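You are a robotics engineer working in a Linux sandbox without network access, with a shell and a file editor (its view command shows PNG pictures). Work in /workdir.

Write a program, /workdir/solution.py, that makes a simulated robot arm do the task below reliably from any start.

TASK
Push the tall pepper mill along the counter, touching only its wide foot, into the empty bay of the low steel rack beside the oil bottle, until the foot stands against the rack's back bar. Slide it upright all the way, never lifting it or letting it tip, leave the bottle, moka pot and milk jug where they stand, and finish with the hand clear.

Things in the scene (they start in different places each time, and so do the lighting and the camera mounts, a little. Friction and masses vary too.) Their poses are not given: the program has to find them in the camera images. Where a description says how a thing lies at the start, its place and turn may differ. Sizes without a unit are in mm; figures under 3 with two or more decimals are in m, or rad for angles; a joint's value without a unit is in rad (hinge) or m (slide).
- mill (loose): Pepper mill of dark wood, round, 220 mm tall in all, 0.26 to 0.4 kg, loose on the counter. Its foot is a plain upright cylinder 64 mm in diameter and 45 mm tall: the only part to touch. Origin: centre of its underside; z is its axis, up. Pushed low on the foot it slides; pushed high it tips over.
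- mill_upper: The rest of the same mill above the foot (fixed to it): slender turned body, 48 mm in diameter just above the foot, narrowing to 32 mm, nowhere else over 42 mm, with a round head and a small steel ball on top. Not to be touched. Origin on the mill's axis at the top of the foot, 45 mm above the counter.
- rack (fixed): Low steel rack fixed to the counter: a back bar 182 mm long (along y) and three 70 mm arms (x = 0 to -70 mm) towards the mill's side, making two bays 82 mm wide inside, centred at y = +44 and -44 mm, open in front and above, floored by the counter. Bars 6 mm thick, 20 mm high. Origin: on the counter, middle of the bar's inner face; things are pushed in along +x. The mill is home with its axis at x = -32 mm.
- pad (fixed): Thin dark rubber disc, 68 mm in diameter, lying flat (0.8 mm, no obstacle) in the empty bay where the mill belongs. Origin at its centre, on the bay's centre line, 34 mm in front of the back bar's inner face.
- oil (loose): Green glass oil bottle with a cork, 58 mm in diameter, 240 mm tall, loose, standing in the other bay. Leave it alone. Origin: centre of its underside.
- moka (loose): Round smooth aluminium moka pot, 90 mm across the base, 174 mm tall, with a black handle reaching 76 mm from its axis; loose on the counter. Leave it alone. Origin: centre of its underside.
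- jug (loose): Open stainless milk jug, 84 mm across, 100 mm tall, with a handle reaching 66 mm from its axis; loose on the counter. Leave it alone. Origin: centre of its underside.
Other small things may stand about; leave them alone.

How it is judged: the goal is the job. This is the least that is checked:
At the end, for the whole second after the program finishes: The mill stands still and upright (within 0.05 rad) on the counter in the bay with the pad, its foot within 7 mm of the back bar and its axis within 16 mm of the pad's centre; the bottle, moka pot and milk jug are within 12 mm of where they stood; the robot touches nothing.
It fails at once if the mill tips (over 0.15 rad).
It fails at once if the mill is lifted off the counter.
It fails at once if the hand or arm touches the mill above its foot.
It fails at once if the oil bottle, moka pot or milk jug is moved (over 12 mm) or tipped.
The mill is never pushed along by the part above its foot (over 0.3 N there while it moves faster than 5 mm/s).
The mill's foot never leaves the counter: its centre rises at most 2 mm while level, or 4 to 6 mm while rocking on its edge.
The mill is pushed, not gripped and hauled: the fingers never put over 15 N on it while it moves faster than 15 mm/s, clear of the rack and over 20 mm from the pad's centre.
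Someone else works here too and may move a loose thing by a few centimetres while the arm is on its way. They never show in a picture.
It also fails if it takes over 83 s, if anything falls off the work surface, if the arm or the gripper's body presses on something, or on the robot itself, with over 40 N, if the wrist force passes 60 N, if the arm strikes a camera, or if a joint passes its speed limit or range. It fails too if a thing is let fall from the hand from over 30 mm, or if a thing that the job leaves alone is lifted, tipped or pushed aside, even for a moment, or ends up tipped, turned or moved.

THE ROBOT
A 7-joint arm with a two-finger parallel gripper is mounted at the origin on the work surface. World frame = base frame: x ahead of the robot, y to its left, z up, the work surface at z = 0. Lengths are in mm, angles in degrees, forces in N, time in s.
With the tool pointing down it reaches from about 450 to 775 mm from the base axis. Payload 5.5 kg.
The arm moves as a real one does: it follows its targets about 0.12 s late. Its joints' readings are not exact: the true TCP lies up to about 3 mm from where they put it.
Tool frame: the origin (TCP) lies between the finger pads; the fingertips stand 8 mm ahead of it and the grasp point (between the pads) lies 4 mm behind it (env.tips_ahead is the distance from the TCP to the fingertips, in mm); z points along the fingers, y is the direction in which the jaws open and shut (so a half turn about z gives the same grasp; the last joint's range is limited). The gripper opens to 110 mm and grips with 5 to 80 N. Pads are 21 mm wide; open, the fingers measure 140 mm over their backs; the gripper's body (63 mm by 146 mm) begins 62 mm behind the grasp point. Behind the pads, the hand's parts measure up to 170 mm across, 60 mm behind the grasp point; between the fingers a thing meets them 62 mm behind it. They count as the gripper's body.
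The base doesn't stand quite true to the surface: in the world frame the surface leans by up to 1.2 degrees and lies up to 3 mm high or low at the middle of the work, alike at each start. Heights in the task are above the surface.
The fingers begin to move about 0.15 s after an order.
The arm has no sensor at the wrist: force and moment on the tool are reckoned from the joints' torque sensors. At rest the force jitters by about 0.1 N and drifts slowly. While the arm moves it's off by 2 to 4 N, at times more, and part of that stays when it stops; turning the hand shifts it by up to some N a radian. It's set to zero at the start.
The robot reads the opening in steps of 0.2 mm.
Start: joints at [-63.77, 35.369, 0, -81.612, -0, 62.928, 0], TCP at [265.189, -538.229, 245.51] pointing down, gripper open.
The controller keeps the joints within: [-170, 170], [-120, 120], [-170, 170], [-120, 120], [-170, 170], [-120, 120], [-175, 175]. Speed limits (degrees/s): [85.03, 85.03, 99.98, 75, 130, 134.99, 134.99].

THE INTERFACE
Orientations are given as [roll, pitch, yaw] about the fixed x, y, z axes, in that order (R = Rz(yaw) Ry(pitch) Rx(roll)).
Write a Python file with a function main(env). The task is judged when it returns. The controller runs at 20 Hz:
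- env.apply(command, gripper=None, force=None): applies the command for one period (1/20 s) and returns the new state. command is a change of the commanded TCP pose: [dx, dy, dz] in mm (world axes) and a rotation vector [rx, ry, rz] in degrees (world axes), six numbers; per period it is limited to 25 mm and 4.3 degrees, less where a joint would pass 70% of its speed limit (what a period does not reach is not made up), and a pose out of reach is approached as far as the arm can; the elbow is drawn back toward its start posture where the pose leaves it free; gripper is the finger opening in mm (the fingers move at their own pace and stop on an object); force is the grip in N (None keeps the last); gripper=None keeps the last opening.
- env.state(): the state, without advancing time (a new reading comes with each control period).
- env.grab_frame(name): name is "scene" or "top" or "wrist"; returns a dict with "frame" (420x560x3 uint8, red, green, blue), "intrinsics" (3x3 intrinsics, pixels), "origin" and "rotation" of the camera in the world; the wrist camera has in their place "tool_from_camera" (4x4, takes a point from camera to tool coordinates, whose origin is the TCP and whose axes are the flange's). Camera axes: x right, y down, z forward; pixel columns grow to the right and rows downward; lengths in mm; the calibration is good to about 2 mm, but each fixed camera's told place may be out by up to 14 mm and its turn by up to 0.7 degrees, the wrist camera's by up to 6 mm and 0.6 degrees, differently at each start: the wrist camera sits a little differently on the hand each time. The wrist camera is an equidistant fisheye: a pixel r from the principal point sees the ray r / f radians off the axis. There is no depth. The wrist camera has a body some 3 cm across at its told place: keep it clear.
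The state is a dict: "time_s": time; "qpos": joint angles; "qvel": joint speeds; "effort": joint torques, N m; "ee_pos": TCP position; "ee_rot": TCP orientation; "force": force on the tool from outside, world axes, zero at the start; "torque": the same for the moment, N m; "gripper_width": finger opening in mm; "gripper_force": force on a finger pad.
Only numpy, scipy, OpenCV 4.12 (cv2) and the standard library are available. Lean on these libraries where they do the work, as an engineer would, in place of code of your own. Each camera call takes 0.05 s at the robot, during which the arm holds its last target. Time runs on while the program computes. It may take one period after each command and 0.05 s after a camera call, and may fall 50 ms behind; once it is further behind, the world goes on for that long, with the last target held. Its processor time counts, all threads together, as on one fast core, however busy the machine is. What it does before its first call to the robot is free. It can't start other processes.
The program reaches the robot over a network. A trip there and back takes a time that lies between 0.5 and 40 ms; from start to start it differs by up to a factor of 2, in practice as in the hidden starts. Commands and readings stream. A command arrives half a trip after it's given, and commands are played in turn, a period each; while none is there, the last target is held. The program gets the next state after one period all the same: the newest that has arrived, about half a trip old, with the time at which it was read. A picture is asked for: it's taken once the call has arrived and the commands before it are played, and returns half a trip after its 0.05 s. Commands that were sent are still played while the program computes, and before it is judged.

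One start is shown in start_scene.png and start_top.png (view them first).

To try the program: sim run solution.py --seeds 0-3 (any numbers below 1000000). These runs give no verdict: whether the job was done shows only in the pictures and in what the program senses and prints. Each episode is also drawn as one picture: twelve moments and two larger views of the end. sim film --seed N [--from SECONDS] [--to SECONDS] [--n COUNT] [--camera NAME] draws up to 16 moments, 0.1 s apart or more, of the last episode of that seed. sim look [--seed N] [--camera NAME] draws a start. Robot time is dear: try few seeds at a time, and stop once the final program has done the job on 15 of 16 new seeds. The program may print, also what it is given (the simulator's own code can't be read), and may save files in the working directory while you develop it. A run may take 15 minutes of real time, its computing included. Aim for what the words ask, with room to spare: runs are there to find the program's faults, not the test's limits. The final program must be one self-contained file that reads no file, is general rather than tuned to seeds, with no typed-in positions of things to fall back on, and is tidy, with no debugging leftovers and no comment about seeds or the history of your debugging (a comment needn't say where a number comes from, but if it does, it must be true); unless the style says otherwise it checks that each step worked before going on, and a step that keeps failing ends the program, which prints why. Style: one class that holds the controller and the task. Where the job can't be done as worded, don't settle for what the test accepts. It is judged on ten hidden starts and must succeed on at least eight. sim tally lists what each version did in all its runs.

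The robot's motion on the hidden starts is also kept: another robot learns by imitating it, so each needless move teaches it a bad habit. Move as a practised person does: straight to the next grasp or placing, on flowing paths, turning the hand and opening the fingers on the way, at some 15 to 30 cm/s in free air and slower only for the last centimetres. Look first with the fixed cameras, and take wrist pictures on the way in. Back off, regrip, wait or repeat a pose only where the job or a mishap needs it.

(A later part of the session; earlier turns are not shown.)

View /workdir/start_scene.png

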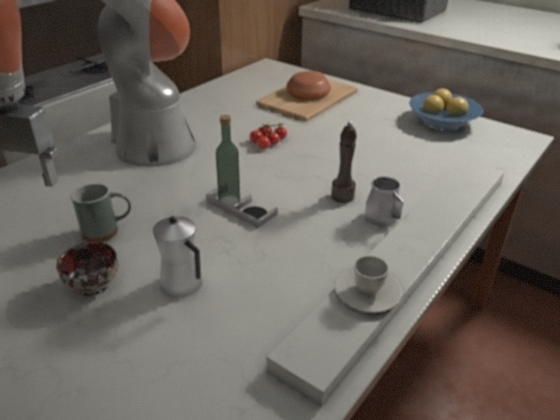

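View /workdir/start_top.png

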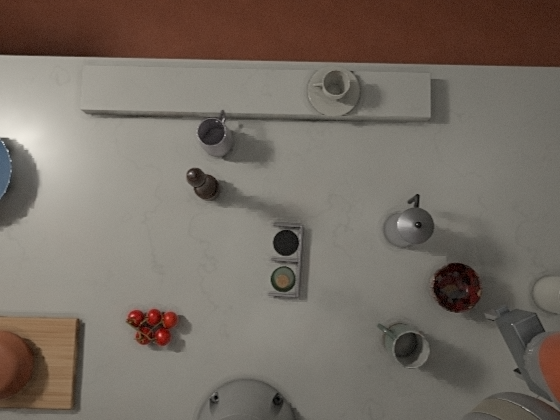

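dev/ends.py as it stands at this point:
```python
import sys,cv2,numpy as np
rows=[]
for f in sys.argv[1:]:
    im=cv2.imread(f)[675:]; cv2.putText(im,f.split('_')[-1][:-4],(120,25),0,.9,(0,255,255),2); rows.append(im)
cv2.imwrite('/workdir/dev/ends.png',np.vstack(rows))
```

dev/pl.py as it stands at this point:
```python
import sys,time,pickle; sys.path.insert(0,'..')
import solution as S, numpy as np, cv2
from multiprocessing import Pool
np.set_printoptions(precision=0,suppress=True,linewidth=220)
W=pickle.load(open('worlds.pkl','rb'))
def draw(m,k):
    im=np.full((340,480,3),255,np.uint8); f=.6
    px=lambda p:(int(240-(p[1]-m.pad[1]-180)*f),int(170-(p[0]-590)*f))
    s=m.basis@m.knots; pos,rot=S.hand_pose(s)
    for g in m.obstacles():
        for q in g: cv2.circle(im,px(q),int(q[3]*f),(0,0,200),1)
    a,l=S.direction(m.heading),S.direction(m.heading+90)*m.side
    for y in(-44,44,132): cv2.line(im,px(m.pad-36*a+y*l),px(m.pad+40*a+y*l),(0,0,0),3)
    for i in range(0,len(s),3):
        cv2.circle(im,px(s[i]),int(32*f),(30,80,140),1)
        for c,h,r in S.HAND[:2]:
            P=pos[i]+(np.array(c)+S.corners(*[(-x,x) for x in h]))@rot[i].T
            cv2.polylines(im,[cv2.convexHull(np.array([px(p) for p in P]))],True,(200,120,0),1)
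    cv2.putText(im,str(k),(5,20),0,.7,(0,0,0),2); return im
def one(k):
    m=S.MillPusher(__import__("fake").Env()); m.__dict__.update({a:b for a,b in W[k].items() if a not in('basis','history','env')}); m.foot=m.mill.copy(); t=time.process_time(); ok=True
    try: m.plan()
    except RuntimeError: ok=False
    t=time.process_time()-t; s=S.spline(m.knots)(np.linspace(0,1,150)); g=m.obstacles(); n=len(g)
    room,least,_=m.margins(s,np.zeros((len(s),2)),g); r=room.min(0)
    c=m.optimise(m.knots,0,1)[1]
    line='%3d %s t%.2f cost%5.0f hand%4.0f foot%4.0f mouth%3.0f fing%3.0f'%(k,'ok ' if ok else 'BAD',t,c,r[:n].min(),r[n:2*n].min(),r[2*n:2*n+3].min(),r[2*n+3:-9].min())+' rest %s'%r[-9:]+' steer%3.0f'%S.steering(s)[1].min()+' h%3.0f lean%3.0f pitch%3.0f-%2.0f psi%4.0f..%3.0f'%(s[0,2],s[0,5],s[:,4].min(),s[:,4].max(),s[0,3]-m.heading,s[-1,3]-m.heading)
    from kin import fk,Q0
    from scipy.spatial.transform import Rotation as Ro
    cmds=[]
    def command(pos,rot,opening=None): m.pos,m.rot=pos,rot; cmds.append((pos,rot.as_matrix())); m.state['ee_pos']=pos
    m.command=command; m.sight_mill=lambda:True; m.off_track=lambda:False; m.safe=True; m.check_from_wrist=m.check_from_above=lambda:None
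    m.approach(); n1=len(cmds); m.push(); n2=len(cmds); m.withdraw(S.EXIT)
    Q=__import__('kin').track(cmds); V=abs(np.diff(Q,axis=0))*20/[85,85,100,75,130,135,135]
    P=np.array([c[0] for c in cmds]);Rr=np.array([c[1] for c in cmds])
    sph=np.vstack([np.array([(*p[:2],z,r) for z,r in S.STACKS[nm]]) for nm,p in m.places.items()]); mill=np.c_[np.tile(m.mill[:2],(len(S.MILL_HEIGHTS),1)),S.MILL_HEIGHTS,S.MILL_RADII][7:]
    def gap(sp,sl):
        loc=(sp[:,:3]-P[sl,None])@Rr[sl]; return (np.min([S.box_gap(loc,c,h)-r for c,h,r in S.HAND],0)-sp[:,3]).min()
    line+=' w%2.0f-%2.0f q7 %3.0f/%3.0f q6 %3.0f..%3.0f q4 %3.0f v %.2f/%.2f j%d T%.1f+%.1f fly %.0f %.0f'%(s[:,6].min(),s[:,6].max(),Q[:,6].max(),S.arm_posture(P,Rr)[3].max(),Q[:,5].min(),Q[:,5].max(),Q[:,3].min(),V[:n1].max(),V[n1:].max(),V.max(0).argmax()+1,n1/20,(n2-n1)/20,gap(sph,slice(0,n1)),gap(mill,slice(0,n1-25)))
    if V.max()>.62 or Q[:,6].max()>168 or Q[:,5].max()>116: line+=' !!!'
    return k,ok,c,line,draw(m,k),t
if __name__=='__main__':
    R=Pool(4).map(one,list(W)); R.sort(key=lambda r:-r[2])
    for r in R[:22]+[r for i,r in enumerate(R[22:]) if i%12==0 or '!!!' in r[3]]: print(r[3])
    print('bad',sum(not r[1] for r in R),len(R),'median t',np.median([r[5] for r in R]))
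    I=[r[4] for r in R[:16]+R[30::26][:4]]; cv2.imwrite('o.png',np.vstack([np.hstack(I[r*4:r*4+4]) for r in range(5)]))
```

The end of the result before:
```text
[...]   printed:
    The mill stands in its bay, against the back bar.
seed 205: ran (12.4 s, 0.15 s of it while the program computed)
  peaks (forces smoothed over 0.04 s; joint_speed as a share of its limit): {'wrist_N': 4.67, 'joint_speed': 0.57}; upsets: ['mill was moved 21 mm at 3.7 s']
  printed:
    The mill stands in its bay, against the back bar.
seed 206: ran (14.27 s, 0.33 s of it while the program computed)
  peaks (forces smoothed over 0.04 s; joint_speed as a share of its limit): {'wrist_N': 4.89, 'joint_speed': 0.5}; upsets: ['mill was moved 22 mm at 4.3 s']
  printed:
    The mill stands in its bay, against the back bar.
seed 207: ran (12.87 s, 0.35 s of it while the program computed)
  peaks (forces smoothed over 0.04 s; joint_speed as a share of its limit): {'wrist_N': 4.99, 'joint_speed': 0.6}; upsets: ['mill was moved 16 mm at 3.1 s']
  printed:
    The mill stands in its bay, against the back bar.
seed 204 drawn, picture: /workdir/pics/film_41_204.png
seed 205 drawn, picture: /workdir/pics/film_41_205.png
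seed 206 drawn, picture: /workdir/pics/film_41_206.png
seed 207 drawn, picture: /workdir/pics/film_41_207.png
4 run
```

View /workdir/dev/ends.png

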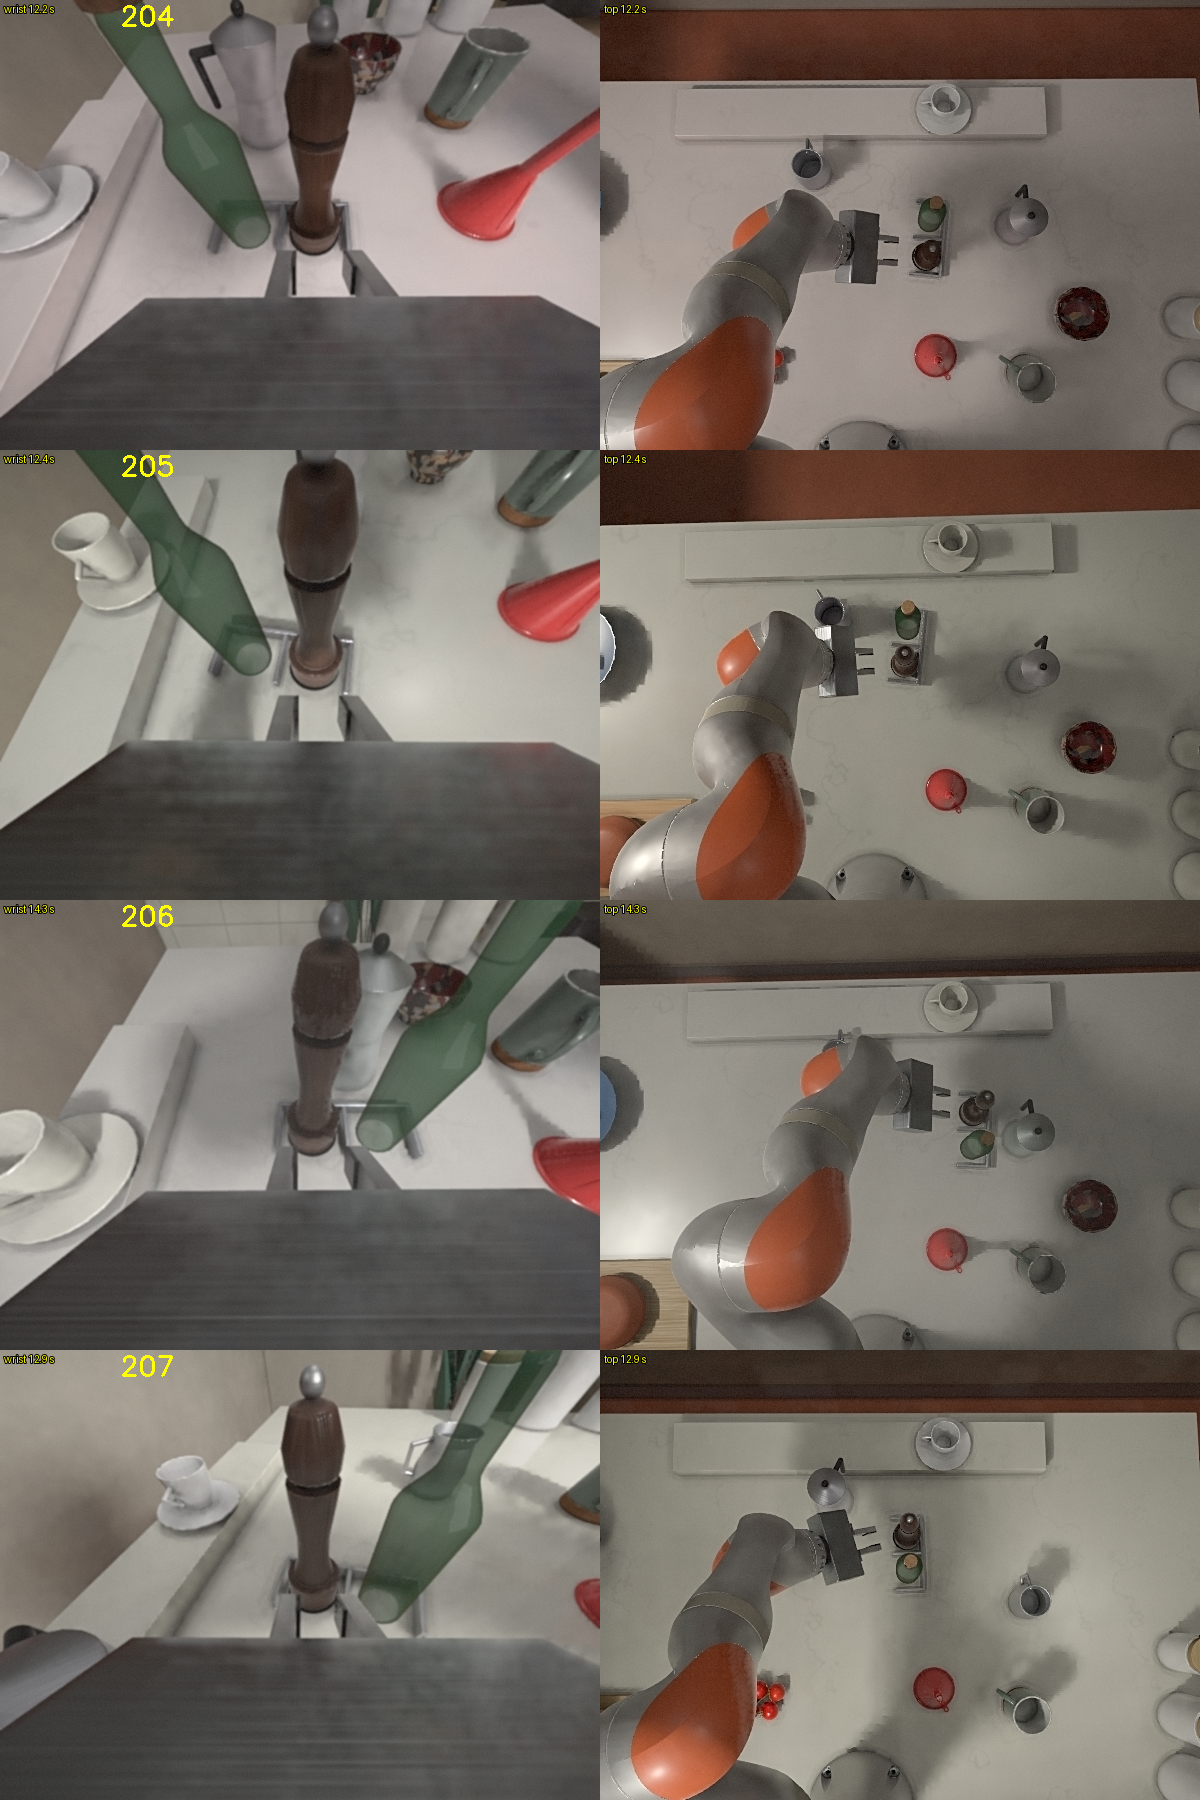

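```bash
cd /workdir && sim run solution.py --seeds 208-211 && python3 dev/ends.py $(ls pics/film_*_20[89].png pics/film_*_21[01].png)
```

View /workdir/dev/ends.png

```text
seed 208: ran (2.0 s, 0.58 s of it while the program computed)
  peaks (forces smoothed over 0.04 s; joint_speed as a share of its limit): {'wrist_N': 0.04, 'joint_speed': 0.0}
  printed:
    Stopped: the hand has no room to push the mill into the bay without touching something.
seed 209: ran (14.65 s, 0.51 s of it while the program computed)
  peaks (forces smoothed over 0.04 s; joint_speed as a share of its limit): {'wrist_N': 5.18, 'joint_speed': 0.52}
  printed:
    The mill stands in its bay, against the back bar.
seed 210: ran (12.15 s, 0.24 s of it while the program computed)
  peaks (forces smoothed over 0.04 s; joint_speed as a share of its limit): {'wrist_N': 5.07, 'joint_speed': 0.57}; upsets: ['mill was moved 23 mm at 3.4 s']
  printed:
    The mill stands in its bay, against the back bar.
seed 211: ran (2.24 s, 0.82 s of it while the program computed)
  peaks (forces smoothed over 0.04 s; joint_speed as a share of its limit): {'wrist_N': 0.04, 'joint_speed': 0.0}
  printed:
    Stopped: the hand has no room to push the mill into the bay without touching something.
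seed 209 drawn, picture: /workdir/pics/film_45_209.png
seed 210 drawn, picture: /workdir/pics/film_45_210.png
4 run
```

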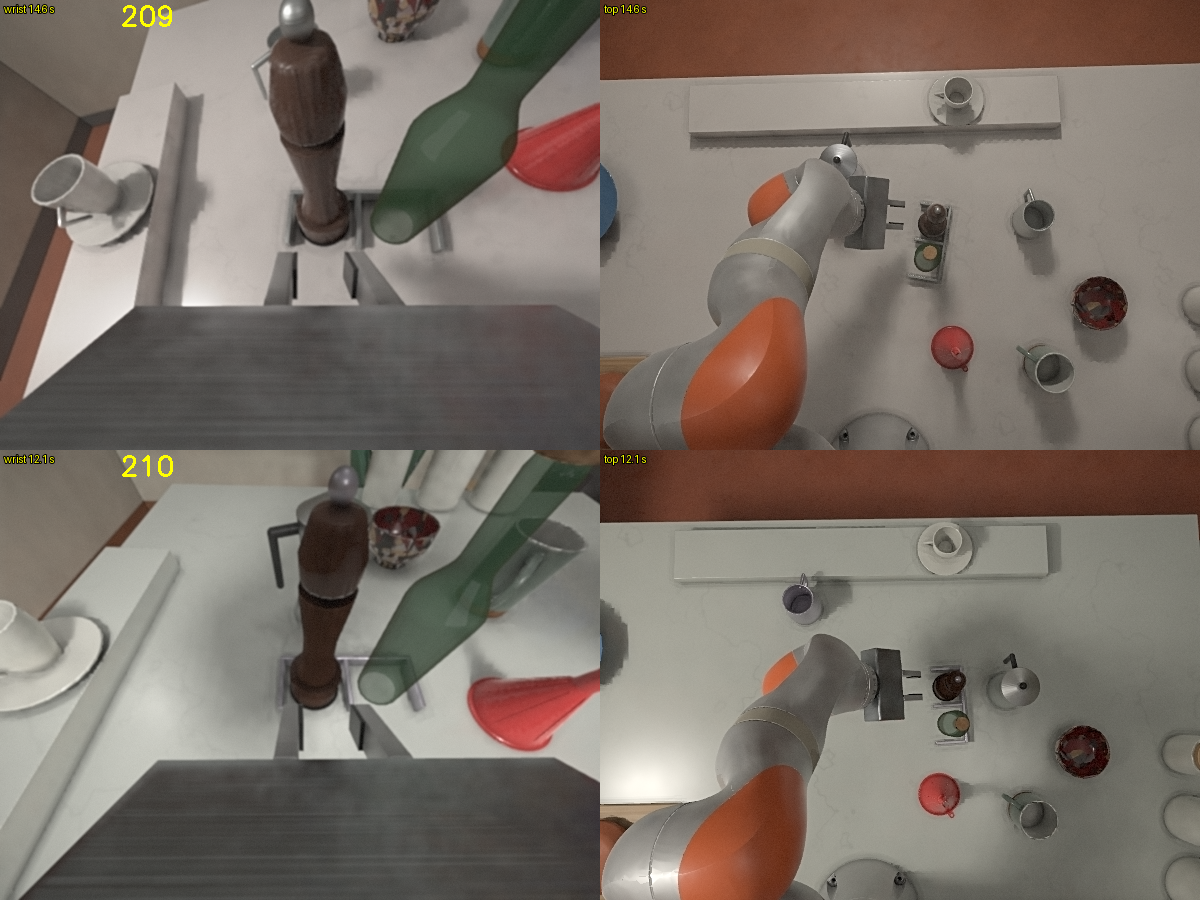

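```bash
cd /workdir && sim look --seed 208 --camera top; sim look --seed 211 --camera top; cat dev/off.py dev/fake.py dev/kin.py; ls dev/looks | head -3
```

```text
picture: /workdir/pics/look_124.png
picture: /workdir/pics/look_125.png
import sys,time,pickle; sys.path.insert(0,'..')
from data import *
import solution as S, numpy as np
np.set_printoptions(precision=0,suppress=True,linewidth=200)
T=tops(); W={}; ims=[]
old=pickle.load(open('layouts.pkl','rb'))
bp=S.best_place; rec=[]
def bp2(score,grid,allowed):
    p,s=bp(score,grid,allowed); rec.append((s,bp(score,grid,allowed&(S.norm(grid-p)>50))[1])); return p,s
S.best_place=bp2
R=[];H=[]
for k,s in T.items():
    m=S.MillPusher(__import__("fake").Env()); rec.clear(); t=time.process_time()
    v=S.make_view(s,S.rpy(s['rotation']).as_matrix(),s['origin'],False)
    try: m.survey(v)
    except RuntimeError as e: print(k,e,rec); continue
    t=time.process_time()-t; W[k]=m; R.append(np.array(rec)); o=old[k]
    d=[S.norm(a[:2]-b) for a,b in((m.mill,o['mill']),(m.pad,o['pad']),(m.places['moka pot'],o['moka']),(m.places['jug'],o['jug']))]
    dy=(m.heading-np.degrees(o['yaw'])+90)%180-90
    H.append([S.wrap(h) for h in m.handles.values()]+[(m.places['bottle']-m.pad)@S.direction(m.heading),m.heading])
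    if max(d)>6 or abs(dy)>2 or min(a-b for a,b in rec)<.1 or max(map(abs,H[-1][:2]))>45: print(k,np.array(d),'dyaw %.1f'%dy,['%.2f/%.2f'%r for r in rec],np.array(H[-1]),'%.2f'%t)
R=np.array(R); np.set_printoptions(precision=2); print(R[:,:,0].min(0),R[:,:,1].max(0),(R[:,:,0]-R[:,:,1]).min(0),t); H=np.array(H); print(H.min(0),H.max(0),H.mean(0),H.std(0))
pickle.dump({k:m.__dict__ for k,m in W.items()},open('worlds.pkl','wb'))
import numpy as np
class Env:
    def state(self): return dict(time_s=0.,ee_pos=np.array([265.189,-538.229,245.51]),ee_rot=np.array([180,0.091,116.229]),gripper_width=110.6,force=np.zeros(3),gripper_force=0.)
import sys,pickle; sys.path.insert(0,'..')
import solution as S, numpy as np
from scipy.spatial.transform import Rotation as Ro
AX=np.array([[0,0,1],[0,1,0],[0,0,1],[0,-1,0],[0,0,1],[0,1,0],[0,0,1.]]); D=[360,0,420,0,400,0,275.5]
Q0=np.radians([-63.77,35.369,0,-81.612,0,62.928,0])
def fk(q):
    R=np.eye(3);p=np.zeros(3);o=[];a=[]
    for i in range(7):
        o.append(p);a.append(R@AX[i]);R=R@Ro.from_rotvec(AX[i]*q[i]).as_matrix();p=p+R[:,2]*D[i]
    o=np.array(o);a=np.array(a)
    return p,R,np.vstack([np.cross(a,p-o).T/1000,a.T])
def step(q,P,Rt,k):
    for it in range(3):
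        p,R,J=fk(q); e=np.r_[(P-p)/1000,Ro.from_matrix(Rt@R.T).as_rotvec()]; Ji=np.linalg.pinv(J)
        q=q+Ji@e+(k*(np.eye(7)-Ji@J)@(Q0-q) if it==0 else 0)
    return q
if __name__=='__main__':
    np.set_printoptions(precision=1,suppress=True,linewidth=200)
    log,pics=pickle.load(open('data/e1.pkl','rb'))
    for k in (0,.003,.006,.02):
        q=Q0.copy(); print(k)
        for i,(P,s) in enumerate(log):
            R=S.rpy(s['ee_rot']).as_matrix(); q=step(q,s['ee_pos'],R,k)
            if i in(45,75,120,195,270): print(np.degrees(q),s['qpos'],np.array(S.arm_posture(s['ee_pos'],R)))
KN=np.array([-.003,-.004,.0218,0,.0184,.016,-.0023])
def track(cmds):
    q=Q0.copy(); Q=[]
    for P,Rt in cmds:
        for it in range(2):
            p,R,J=fk(q); e=np.r_[(P-p)/1000,Ro.from_matrix(Rt@R.T).as_rotvec()]; Ji=np.linalg.pinv(J); q=q+Ji@e+((np.eye(7)-Ji@J)@((Q0-q)*KN) if it==0 else 0)
        Q.append(q)
    return np.degrees(Q)
top_100.png
top_101.png
top_102.png
```

View /workdir/pics/look_124.png

View /workdir/pics/look_125.png

```bash
cd /workdir && cat dev/data.py dev/probe.py
```

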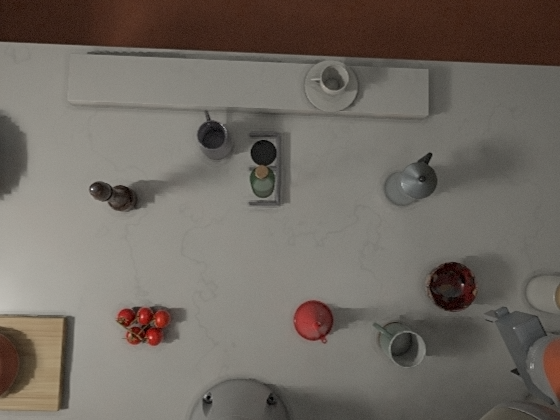

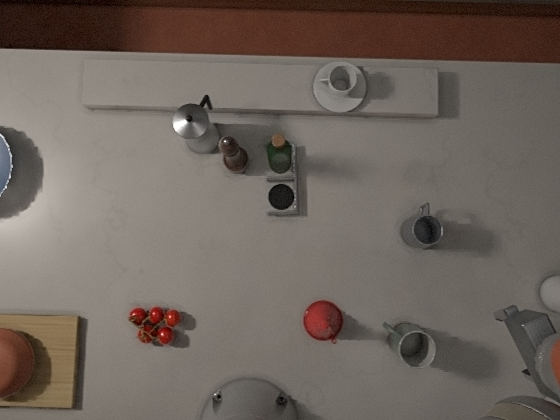

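```text
import pickle,numpy as np,cv2,glob
def tops():
    out={}
    for i in range(12):
        s=pickle.load(open(f'data/s{i}.pkl','rb'))['top']; out[i]=s
    K=s['intrinsics']
    for k in sorted(int(f[10:-4]) for f in glob.glob('looks/top_*.png')):
        out[k]=dict(frame=cv2.imread(f'looks/top_{k}.png')[...,::-1].copy(),intrinsics=K,origin=np.array([420,-80,1210.]),rotation=np.array([-173.7,0,-90]))
    return out
import numpy as np, pickle, os, glob
def main(env):
    d={n:env.grab_frame(n) for n in ("top","scene","wrist")}
    d['state']=env.state()
    k=len(glob.glob('/workdir/dev/data/p*.pkl'))
    import hashlib
    h=hashlib.md5(d['top']['frame'].tobytes()).hexdigest()[:6]
    pickle.dump(d,open(f'/workdir/dev/data/p_{h}.pkl','wb'))
    np.set_printoptions(precision=3,suppress=True)
    print(h)
    if k<1:
        for n in ("top","scene","wrist"): print(n,{a:b for a,b in d[n].items() if a!='frame'})
        print(d['state'],env.tips_ahead,[a for a in dir(env) if not a.startswith('_')])
```

```bash
cd /workdir && cp pics/look_124.png dev/looks/top_208.png && cp pics/look_125.png dev/looks/top_211.png && time (for s in $(seq 1000 1199); do f=$(sim look --seed $s --camera top | sed 's/picture: //'); mv $f dev/looks/top_$s.png; done); cd dev; OMP_NUM_THREADS=1 python3 off.py | tail -40
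```

```text
1 [8. 1. 0. 0.] dyaw 0.8 ['0.80/0.52', '0.97/0.40', '0.88/0.55', '0.94/0.59', '0.98/0.69'] [ 16.  24.  -2. -77.] 0.28
4 [7. 1. 0. 0.] dyaw 0.2 ['0.97/0.53', '0.97/0.49', '0.87/0.63', '0.85/0.63', '1.02/0.67'] [  -4.   -4.   -6. -100.] 0.44
5 [6. 0. 0. 0.] dyaw 2.4 ['0.94/0.54', '0.97/0.50', '0.95/0.46', '1.00/0.62', '0.98/0.67'] [  0.   4.  -5. -96.] 0.48
21 [12.  1.  0.  0.] dyaw 2.7 ['1.00/0.51', '0.98/0.44', '0.77/0.41', '0.78/0.67', '0.99/0.61'] [-20.   0.  -2. -99.] 0.47
24 [10.  1.  0.  0.] dyaw 0.1 ['0.75/0.50', '0.98/0.40', '0.88/0.45', '0.86/0.64', '1.01/0.60'] [ -4. -40.  -4. -91.] 0.29
28 [10.  1.  0.  0.] dyaw -0.3 ['0.84/0.51', '0.97/0.52', '0.86/0.50', '0.96/0.61', '0.96/0.65'] [ -24.   -8.   -8. -102.] 0.28
30 [3. 1. 0. 0.] dyaw -0.6 ['0.80/0.53', '0.98/0.44', '0.96/0.33', '0.92/0.58', '1.00/0.64'] [-32.  68.  -6. -86.] 0.29
31 [11.  0.  0.  0.] dyaw -0.2 ['1.00/0.50', '0.97/0.52', '0.83/0.45', '0.89/0.63', '0.97/0.68'] [ 28.  28.  -2. -91.] 0.29
35 [4. 1. 0. 0.] dyaw 3.1 ['0.96/0.58', '0.98/0.53', '0.86/0.45', '0.88/0.56', '0.96/0.66'] [ -4.  28.  -8. -79.] 0.30
38 [1. 1. 0. 0.] dyaw 2.1 ['0.96/0.53', '0.97/0.58', '0.86/0.52', '0.88/0.57', '1.02/0.69'] [  0. -16.  -8. -88.] 0.30
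46 [7. 1. 0. 0.] dyaw -0.1 ['0.83/0.50', '0.97/0.54', '0.86/0.50', '0.95/0.65', '1.01/0.66'] [-16.  -8.  -6. -87.] 0.29
50 [8. 1. 0. 3.] dyaw -0.3 ['0.79/0.50', '0.99/0.48', '0.88/0.46', '0.92/0.61', '0.98/0.61'] [  4. -24.  -7. -79.] 0.29
52 [12.  2.  0.  0.] dyaw 0.2 ['0.83/0.50', '0.97/0.50', '0.85/0.54', '0.89/0.59', '1.00/0.69'] [  -4.  -16.   -5. -100.] 0.29
53 [8. 1. 0. 0.] dyaw 0.1 ['0.84/0.62', '0.98/0.79', '0.83/0.36', '0.94/0.61', '1.02/0.66'] [-24.  20.  -4. -79.] 0.29
55 [1. 1. 0. 0.] dyaw -0.7 ['0.84/0.52', '0.97/0.75', '1.01/0.41', '0.86/0.58', '1.00/0.65'] [-24.  56.   1. -97.] 0.29
58 [2. 1. 0. 0.] dyaw 0.5 ['0.85/0.52', '0.97/0.43', '0.94/0.43', '0.95/0.58', '0.98/0.62'] [-16.  68.  -6. -97.] 0.28
63 [  0.   0.   0. 164.] dyaw 0.2 ['0.87/0.51', '0.99/0.28', '0.88/0.42', '0.96/0.60', '0.88/0.65'] [  8. -12.  -3. -88.] 0.28
64 [0. 1. 0. 0.] dyaw 3.1 ['1.00/0.55', '0.98/0.55', '0.89/0.44', '0.95/0.60', '1.02/0.68'] [ -4.  20.  -4. -93.] 0.30
65 [2. 1. 0. 0.] dyaw 10.4 ['1.00/0.60', '0.99/0.35', '0.88/0.46', '0.94/0.55', '0.95/0.67'] [  4. -32.  -2. -97.] 0.30
75 [8. 0. 0. 0.] dyaw -0.1 ['0.81/0.50', '0.98/0.37', '0.87/0.63', '0.93/0.60', '1.04/0.69'] [ 16.   8.  -7. -84.] 0.47
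78 [15.  1.  0.  0.] dyaw -0.2 ['0.97/0.50', '0.99/0.50', '0.85/0.58', '0.93/0.66', '1.01/0.68'] [  0.   4.  -8. -82.] 0.28
80 [7. 1. 0. 2.] dyaw -0.8 ['0.86/0.51', '0.98/0.47', '0.89/0.70', '0.99/0.69', '0.98/0.66'] [-32.  -8.  -6. -90.] 0.28
84 [7. 1. 0. 0.] dyaw -0.1 ['0.99/0.50', '0.97/0.43', '0.84/0.45', '0.93/0.72', '1.03/0.60'] [  4. -68.  -1. -82.] 0.27
86 [4. 1. 0. 0.] dyaw -0.4 ['0.97/0.52', '0.98/0.46', '0.87/0.49', '0.90/0.56', '0.99/0.62'] [  0. -68.  -7. -93.] 0.28
87 [10.  1.  0.  0.] dyaw -0.3 ['0.82/0.51', '0.98/0.48', '0.87/0.60', '0.90/0.68', '1.02/0.73'] [-20.   0.  -1. -90.] 0.30
90 [8. 0. 2. 0.] dyaw 1.3 ['0.99/0.52', '0.98/0.43', '0.72/0.48', '0.91/0.57', '0.97/0.64'] [ -4.  -8.  -3. -91.] 0.34
92 [12.  1.  0.  2.] dyaw 0.3 ['0.97/0.50', '0.98/0.49', '0.86/0.48', '0.91/0.55', '0.93/0.62'] [  0. -24.  -2. -93.] 0.34
93 [6. 1. 0. 2.] dyaw -1.0 ['0.99/0.51', '0.97/0.44', '0.82/0.56', '0.90/0.58', '0.97/0.62'] [-16.  40.  -4. -92.] 0.34
94 [11.  1.  0.  2.] dyaw -0.8 ['0.95/0.52', '0.98/0.62', '0.89/0.47', '0.89/0.63', '0.98/0.64'] [  12.  -12.    1. -103.] 0.36
108 [10.  1.  2.  2.] dyaw -0.1 ['0.95/0.51', '0.99/0.45', '0.87/0.52', '0.95/0.68', '1.02/0.63'] [-40.   4.  -7. -95.] 0.30
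112 [9. 0. 2. 0.] dyaw 1.0 ['0.99/0.53', '0.98/0.53', '0.91/0.45', '0.90/0.67', '1.03/0.65'] [ -16.  -20.   -7. -101.] 0.28
113 [7. 2. 2. 0.] dyaw -0.0 ['0.73/0.51', '0.97/0.54', '0.89/0.60', '0.89/0.60', '0.99/0.62'] [ 28. -16.  -8. -87.] 0.29
114 [10.  0.  0.  0.] dyaw -0.1 ['1.00/0.53', '0.99/0.58', '0.84/0.58', '0.87/0.61', '0.97/0.64'] [  4. -44.  -2. -86.] 0.30
122 [8. 1. 0. 0.] dyaw 1.0 ['0.97/0.50', '0.97/0.36', '0.84/0.48', '0.94/0.63', '0.97/0.58'] [  4.  -8.  -4. -94.] 0.29
130 [10.  1.  0.  0.] dyaw -0.9 ['0.93/0.50', '0.97/0.38', '0.86/0.52', '0.89/0.62', '0.96/0.63'] [-16.  -8.  -7. -94.] 0.30
132 [10.  0.  0.  0.] dyaw 0.4 ['0.92/0.50', '0.99/0.43', '0.87/0.46', '0.95/0.60', '1.01/0.60'] [ 12.  16.  -5. -79.] 0.30
134 [9. 1. 0. 0.] dyaw 0.1 ['0.88/0.50', '0.96/0.48', '0.82/0.55', '0.90/0.59', '1.00/0.61'] [-12.  -8.  -4. -83.] 0.30

real	7m33.722s
user	0m7.607s
sys	0m2.055s
Traceback (most recent call last):
  File "/workdir/dev/off.py", line 17, in <module>
    t=time.process_time()-t; W[k]=m; R.append(np.array(rec)); o=old[k]
                                                                ~~~^^^
KeyError: 208
```

```bash
cd /workdir/dev && python3 - <<'E'
s=open('off.py').read()
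s=s.replace("; o=old[k]\n","\n")
a=s.index("    d=[S.norm"); b=s.index("    H.append")
s=s[:a]+s[b:]
s=s.replace("if max(d)>6 or abs(dy)>2 or min(a-b for a,b in rec)<.1 or max(map(abs,H[-1][:2]))>45: print(k,np.array(d),'dyaw %.1f'%dy,","if min(a-b for a,b in rec)<.13 or abs(H[-1][3]+90)>15: print(k,")
open('off.py','w').write(s)
s=open('pl.py').read()
s=s.replace("    return k,ok,c,line","    A=np.c_[S.direction(m.heading),S.direction(m.heading+90)]; near=min(('moka pot','jug'),key=lambda n:S.norm(m.places[n]-(m.mill+m.pad)/2)); line+='\\n      pad %s side %d mill %s %s %s'%(m.pad[:2],m.side,(m.mill-m.pad)@A,near,(m.places[near]-m.pad)@A)\n    return k,ok,c,line")
s=s.replace("R[:22]+[r for i,r in enumerate(R[22:]) if i%12==0 or '!!!' in r[3]]","R[:24]+[r for r in R[24:] if not r[1] or '!!!' in r[3]]").replace("R[:16]+R[30::26][:4]","R[:20]")
open('pl.py','w').write(s)
E
export OMP_NUM_THREADS=1; python3 off.py | tail -40; python3 pl.py
```

View /workdir/dev/o.png

```text
21 ['1.00/0.51', '0.98/0.44', '0.77/0.41', '0.78/0.67', '0.99/0.61'] [-20.   0.  -2. -99.] 0.26
1010 ['0.89/0.51', '0.97/0.41', '0.56/0.50', '0.85/0.65', '0.98/0.69'] [  4. -16.  -4. -79.] 0.26
1051 ['1.00/0.50', '0.98/0.49', '0.91/0.30', '0.89/0.78', '1.00/0.61'] [-20. -28.   1. -99.] 0.26
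1054 ['0.90/0.50', '0.98/0.37', '0.83/0.38', '0.90/0.81', '1.00/0.65'] [ -8.  12.  -5. -84.] 0.26
1081 cannot find the mill in the top picture [(0.981986403465271, 0.49999991059303284), (0.9177030920982361, 0.3817899227142334), (0.3907153308391571, 0.35840246081352234)]
1114 ['1.00/0.50', '0.97/0.48', '0.84/0.48', '0.92/0.79', '0.99/0.63'] [ 16.  24.  -1. -85.] 0.25
1184 cannot find the mill in the top picture [(0.8198091983795166, 0.49999991059303284), (0.9628853797912598, 0.3210294246673584), (0.4822560250759125, 0.4219181537628174)]
[0.7  0.91 0.56 0.75 0.72] [0.62 0.85 0.7  0.81 0.73] [0.18 0.13 0.06 0.09 0.14] 0.26812031499999023
[ -92.   -116.    -11.18 -103.45] [ 72.    80.     4.22 -77.33] [ -3.95  -0.63  -4.53 -90.22] [20.44 24.63  2.73  6.77]
1084 BAD t0.45 cost20394 hand -16 foot  13 mouth-15 fing  7 rest [ 11.  40.   3.   6.  61. 158.   5.  52.   1.] steer  7 h 34 lean-16 pitch 17-41 psi  15.. -4 w20-33 q7 154/174 q6 -11.. 72 q4 -110 v 0.51/0.52 j4 T5.0+6.3 fly 50 48
      pad [ 691. -176.] side -1 mill [-302. -167.] moka pot [-187.  -46.]
1192 BAD t0.47 cost16456 hand -16 foot  14 mouth -7 fing  0 rest [  9.  44.   3.   5. 105. 184.   9.  77.   3.] steer  8 h 32 lean-19 pitch 13-34 psi  23..-10 w32-37 q7 157/172 q6  -7.. 64 q4 -102 v 0.54/0.56 j6 T5.0+5.0 fly 54 49
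      pad [701. -80.] side -1 mill [-213. -152.] moka pot [-159.    6.]
211 BAD t0.57 cost10705 hand  -2 foot  18 mouth -3 fing 11 rest [  6.  40.  14.   7. 131. 162.  23.  61.   7.] steer-32 h 30 lean-22 pitch 27-34 psi  14.. -1 w31-46 q7 154/168 q6  21.. 66 q4 -98 v 0.55/0.41 j1 T4.8+4.4 fly -0 51
      pad [598. -69.] side 1 mill [-112.   91.] moka pot [-204.  158.]
1066 BAD t0.43 cost 6531 hand  19 foot  20 mouth  6 fing  5 rest [  7.  41.  13.  13. 116.   8.  46.  16.   7.] steer 12 h 27 lean 13 pitch  1-39 psi -79..  5 w32-38 q7 170/171 q6  47..104 q4 -102 v 0.51/0.54 j4 T5.0+6.5 fly 18 44 !!!
      pad [ 462. -149.] side 1 mill [-184.  214.] moka pot [-301.  219.]
208 BAD t0.47 cost 6421 hand  -3 foot   4 mouth -9 fing -5 rest [ 13.  15.  31.   6. 107.  60.  33.  40.   7.] steer -0 h 36 lean -9 pitch 39-66 psi   7.. 40 w13-33 q7 147/169 q6   7.. 97 q4 -102 v 0.52/0.51 j4 T5.8+6.0 fly 43 46
      pad [714. -23.] side -1 mill [-355. -121.] jug [-120.   23.]
1029 BAD t0.54 cost 5549 hand   1 foot  23 mouth  1 fing  4 rest [  9.  43.  14.  10. 120. 173.  43.  52.   7.] steer-17 h 31 lean-12 pitch 32-42 psi  -8..-18 w35-44 q7 159/168 q6  44.. 78 q4 -100 v 0.52/0.49 j1 T4.5+4.5 fly 1 46
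      pad [471. -76.] side -1 mill [-112.  105.] moka pot [-167.  213.]
1199 BAD t0.78 cost 5455 hand   3 foot   7 mouth  1 fing  4 rest [  5.  10.  41.   6.   8. 219.  19.  63.  42.] steer -6 h 31 lean 22 pitch 24-60 psi  38.. 37 w30-40 q7 127/133 q6  11.. 65 q4 -119 v 0.54/1.09 j5 T4.2+5.5 fly 110 44 !!!
      pad [696. -43.] side -1 mill [ -79. -220.] moka pot [-125.   65.]
1131 BAD t0.78 cost 3542 hand   3 foot   8 mouth  2 fing  4 rest [13. 51. 22.  6.  9. 62. 21. 35. 48.] steer  3 h 33 lean 15 pitch 27-38 psi  44..-10 w26-39 q7 131/127 q6   9.. 89 q4 -118 v 0.56/0.93 j5 T4.1+5.1 fly 68 48 !!!
      pad [ 627. -150.] side -1 mill [ -83. -198.] jug [-219.    9.]
 79 BAD t0.42 cost 3358 hand  -1 foot  24 mouth -0 fing 15 rest [ 12.  48.  14.   6.  82. 126.   5.  63.   6.] steer 11 h 33 lean-17 pitch 28-34 psi  26.. -5 w29-33 q7 155/169 q6  -8.. 74 q4 -106 v 0.48/0.47 j1 T5.5+6.7 fly 57 46
      pad [ 696. -153.] side -1 mill [-403. -257.] jug [-205.  -51.]
1103 BAD t0.43 cost 3154 hand   7 foot  23 mouth  7 fing 15 rest [ 6. 29. 49.  6. 64. 37. 43. 23.  7.] steer 11 h 31 lean 29 pitch 15-34 psi -90.. 23 w29-32 q7 174/174 q6  46..100 q4 -113 v 0.51/0.52 j4 T5.0+5.8 fly 38 58 !!!
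      pad [ 405. -148.] side 1 mill [-201.  210.] moka pot [-316.  261.]
1037 BAD t0.42 cost 3090 hand   2 foot  23 mouth  5 fing  5 rest [15. 44. 12.  7. 91. 10. 26. 11.  6.] steer  5 h 35 lean -9 pitch 32-49 psi  31.. -8 w36-38 q7 165/169 q6  23..108 q4 -105 v 0.58/0.52 j1 T4.7+7.8 fly 7 53
      pad [ 464. -125.] side -1 mill [-173.  182.] jug [-268.  239.]
1178 ok  t0.53 cost 2696 hand  11 foot  23 mouth  8 fing  6 rest [  7.  45.  13.  13. 133.   9.  42.  13.   9.] steer 12 h 27 lean 14 pitch 12-36 psi -84.. -5 w35-37 q7 168/169 q6  43..107 q4 -99 v 0.52/0.53 j4 T4.8+6.3 fly 10 55 !!!
      pad [ 449. -293.] side -1 mill [-281.  183.] jug [131.  92.]
1158 ok  t0.40 cost 2641 hand  24 foot  27 mouth  9 fing  7 rest [  7.  45.  12.  14. 200.  10.  55.  14.  12.] steer 12 h 27 lean 13 pitch 11-36 psi -70.. -3 w35-37 q7 168/169 q6  60..106 q4 -84 v 0.55/0.54 j4 T5.0+5.5 fly 29 54
      pad [ 511. -134.] side -1 mill [-200.  100.] moka pot [-309.   52.]
1059 ok  t0.64 cost 2221 hand   6 foot  12 mouth  6 fing  8 rest [19. 52. 13.  7. 55.  8. 41. 22. 14.] steer 11 h 37 lean  4 pitch 28-46 psi  29.. -3 w33-36 q7 158/161 q6  36.. 98 q4 -112 v 0.49/0.51 j4 T4.9+7.6 fly 50 47
      pad [ 412. -210.] side 1 mill [-324.  233.] jug [-225.  183.]
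 69 BAD t0.48 cost 1723 hand   3 foot  25 mouth  2 fing -0 rest [12. 25. 36.  8. 82. 57. 23. 36.  7.] steer  5 h 34 lean -9 pitch 41-59 psi -18.. 27 w18-35 q7 140/168 q6  -9.. 99 q4 -106 v 0.52/0.62 j6 T5.2+5.7 fly 41 47
      pad [ 685. -180.] side -1 mill [-282.   -9.] moka pot [-175.   43.]
1070 ok  t0.59 cost 1488 hand  19 foot   7 mouth  6 fing  8 rest [ 9. 43. 13.  9. 62. 10. 22. 24.  8.] steer  9 h 31 lean-15 pitch 30-38 psi -25..  3 w35-37 q7 163/167 q6   7.. 95 q4 -110 v 0.52/0.52 j4 T5.3+7.0 fly 61 46
      pad [ 581. -252.] side 1 mill [-333.  142.] jug [-219.   85.]
101 ok  t0.41 cost 1334 hand   6 foot  31 mouth  5 fing  5 rest [  7.  42.  18.   8. 125. 170.   7.  74.   7.] steer 10 h 30 lean-21 pitch 27-32 psi   5.. -1 w35-36 q7 155/168 q6  -4.. 65 q4 -98 v 0.53/0.41 j1 T4.9+5.2 fly 59 48
      pad [ 734. -129.] side -1 mill [-248. -119.] moka pot [-203.   15.]
1006 ok  t0.58 cost 1272 hand   6 foot  32 mouth  6 fing  6 rest [  9.  42.  14.   9. 102.  25.   7.  32.  12.] steer  8 h 31 lean-15 pitch 30-39 psi  67.. -9 w35-37 q7 146/166 q6  -7.. 85 q4 -111 v 0.59/0.51 j1 T5.2+6.4 fly 6 62
      pad [ 623. -149.] side -1 mill [-271.   13.] moka pot [-394.  -13.]
1108 BAD t0.48 cost 1253 hand   6 foot  19 mouth  3 fing -1 rest [ 14.  30.  40.   7. 103. 227.  36.  63.   8.] steer  7 h 36 lean -8 pitch 42-58 psi  11.. 29 w18-34 q7 153/167 q6  14.. 72 q4 -105 v 0.53/0.38 j1 T4.8+4.7 fly 42 49
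      pad [654. -63.] side -1 mill [-197.  -79.] jug [-135.   55.]
1077 BAD t0.55 cost 1126 hand   6 foot  23 mouth  4 fing  2 rest [11. 27. 37.  8. 87. 56. 23. 36.  8.] steer  6 h 34 lean-11 pitch 41-56 psi -16.. 25 w19-36 q7 145/167 q6  -5..100 q4 -105 v 0.52/0.68 j6 T5.3+5.8 fly 41 46 !!!
      pad [ 679. -128.] side -1 mill [-272.  -12.] moka pot [-182.   46.]
1025 ok  t0.43 cost  901 hand   8 foot  12 mouth  5 fing  3 rest [ 12.  33.  14.   8. 114.  26.  39.  27.   8.] steer  8 h 33 lean-11 pitch 32-52 psi -13.. 23 w21-36 q7 153/168 q6  27.. 99 q4 -103 v 0.52/0.51 j4 T5.4+5.8 fly 82 47
      pad [586. -72.] side -1 mill [-227.   50.] jug [-103.   69.]
 23 ok  t0.49 cost  818 hand   7 foot  23 mouth  4 fing  3 rest [ 10.  24.  39.   7. 151.  68.  38.  39.  10.] steer  8 h 34 lean-13 pitch 42-55 psi   3.. 24 w20-35 q7 147/165 q6  28.. 96 q4 -94 v 0.52/0.51 j4 T5.5+5.2 fly 40 45
      pad [638. -80.] side -1 mill [-279.  -60.] moka pot [-144.   61.]
 55 ok  t0.43 cost  802 hand   7 foot  16 mouth  6 fing  8 rest [ 20.  59.  13.   9. 146.  29.  52.  19.   7.] steer 10 h 35 lean -1 pitch 31-44 psi   5..  0 w36-36 q7 164/168 q6  53..101 q4 -95 v 0.51/0.51 j4 T4.7+5.7 fly 17 48
      pad [486. -51.] side 1 mill [-128.  105.] jug [-232.  226.]
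 10 ok  t0.54 cost  747 hand   8 foot  31 mouth  6 fing  8 rest [  9.  45.  15.   9. 100. 169.  13.  71.   8.] steer 10 h 31 lean-17 pitch 29-34 psi  16..  1 w33-35 q7 151/167 q6  -4.. 65 q4 -103 v 0.53/0.42 j1 T4.8+5.2 fly 49 48
      pad [ 692. -170.] side -1 mill [-254. -125.] moka pot [-232.   -6.]
1182 ok  t0.06 cost  272 hand  13 foot  36 mouth  6 fing  7 rest [ 10.  46.  23.  11.  99. 139.  17.  67.  15.] steer 12 h 30 lean-12 pitch 35-39 psi  31.. -3 w36-36 q7 151/160 q6  -5.. 64 q4 -103 v 0.60/0.81 j3 T4.8+4.8 fly 49 51 !!!
      pad [700. -92.] side -1 mill [-205. -100.] jug [-223.   18.]
bad 14 332 median t 0.0515387974999999
```

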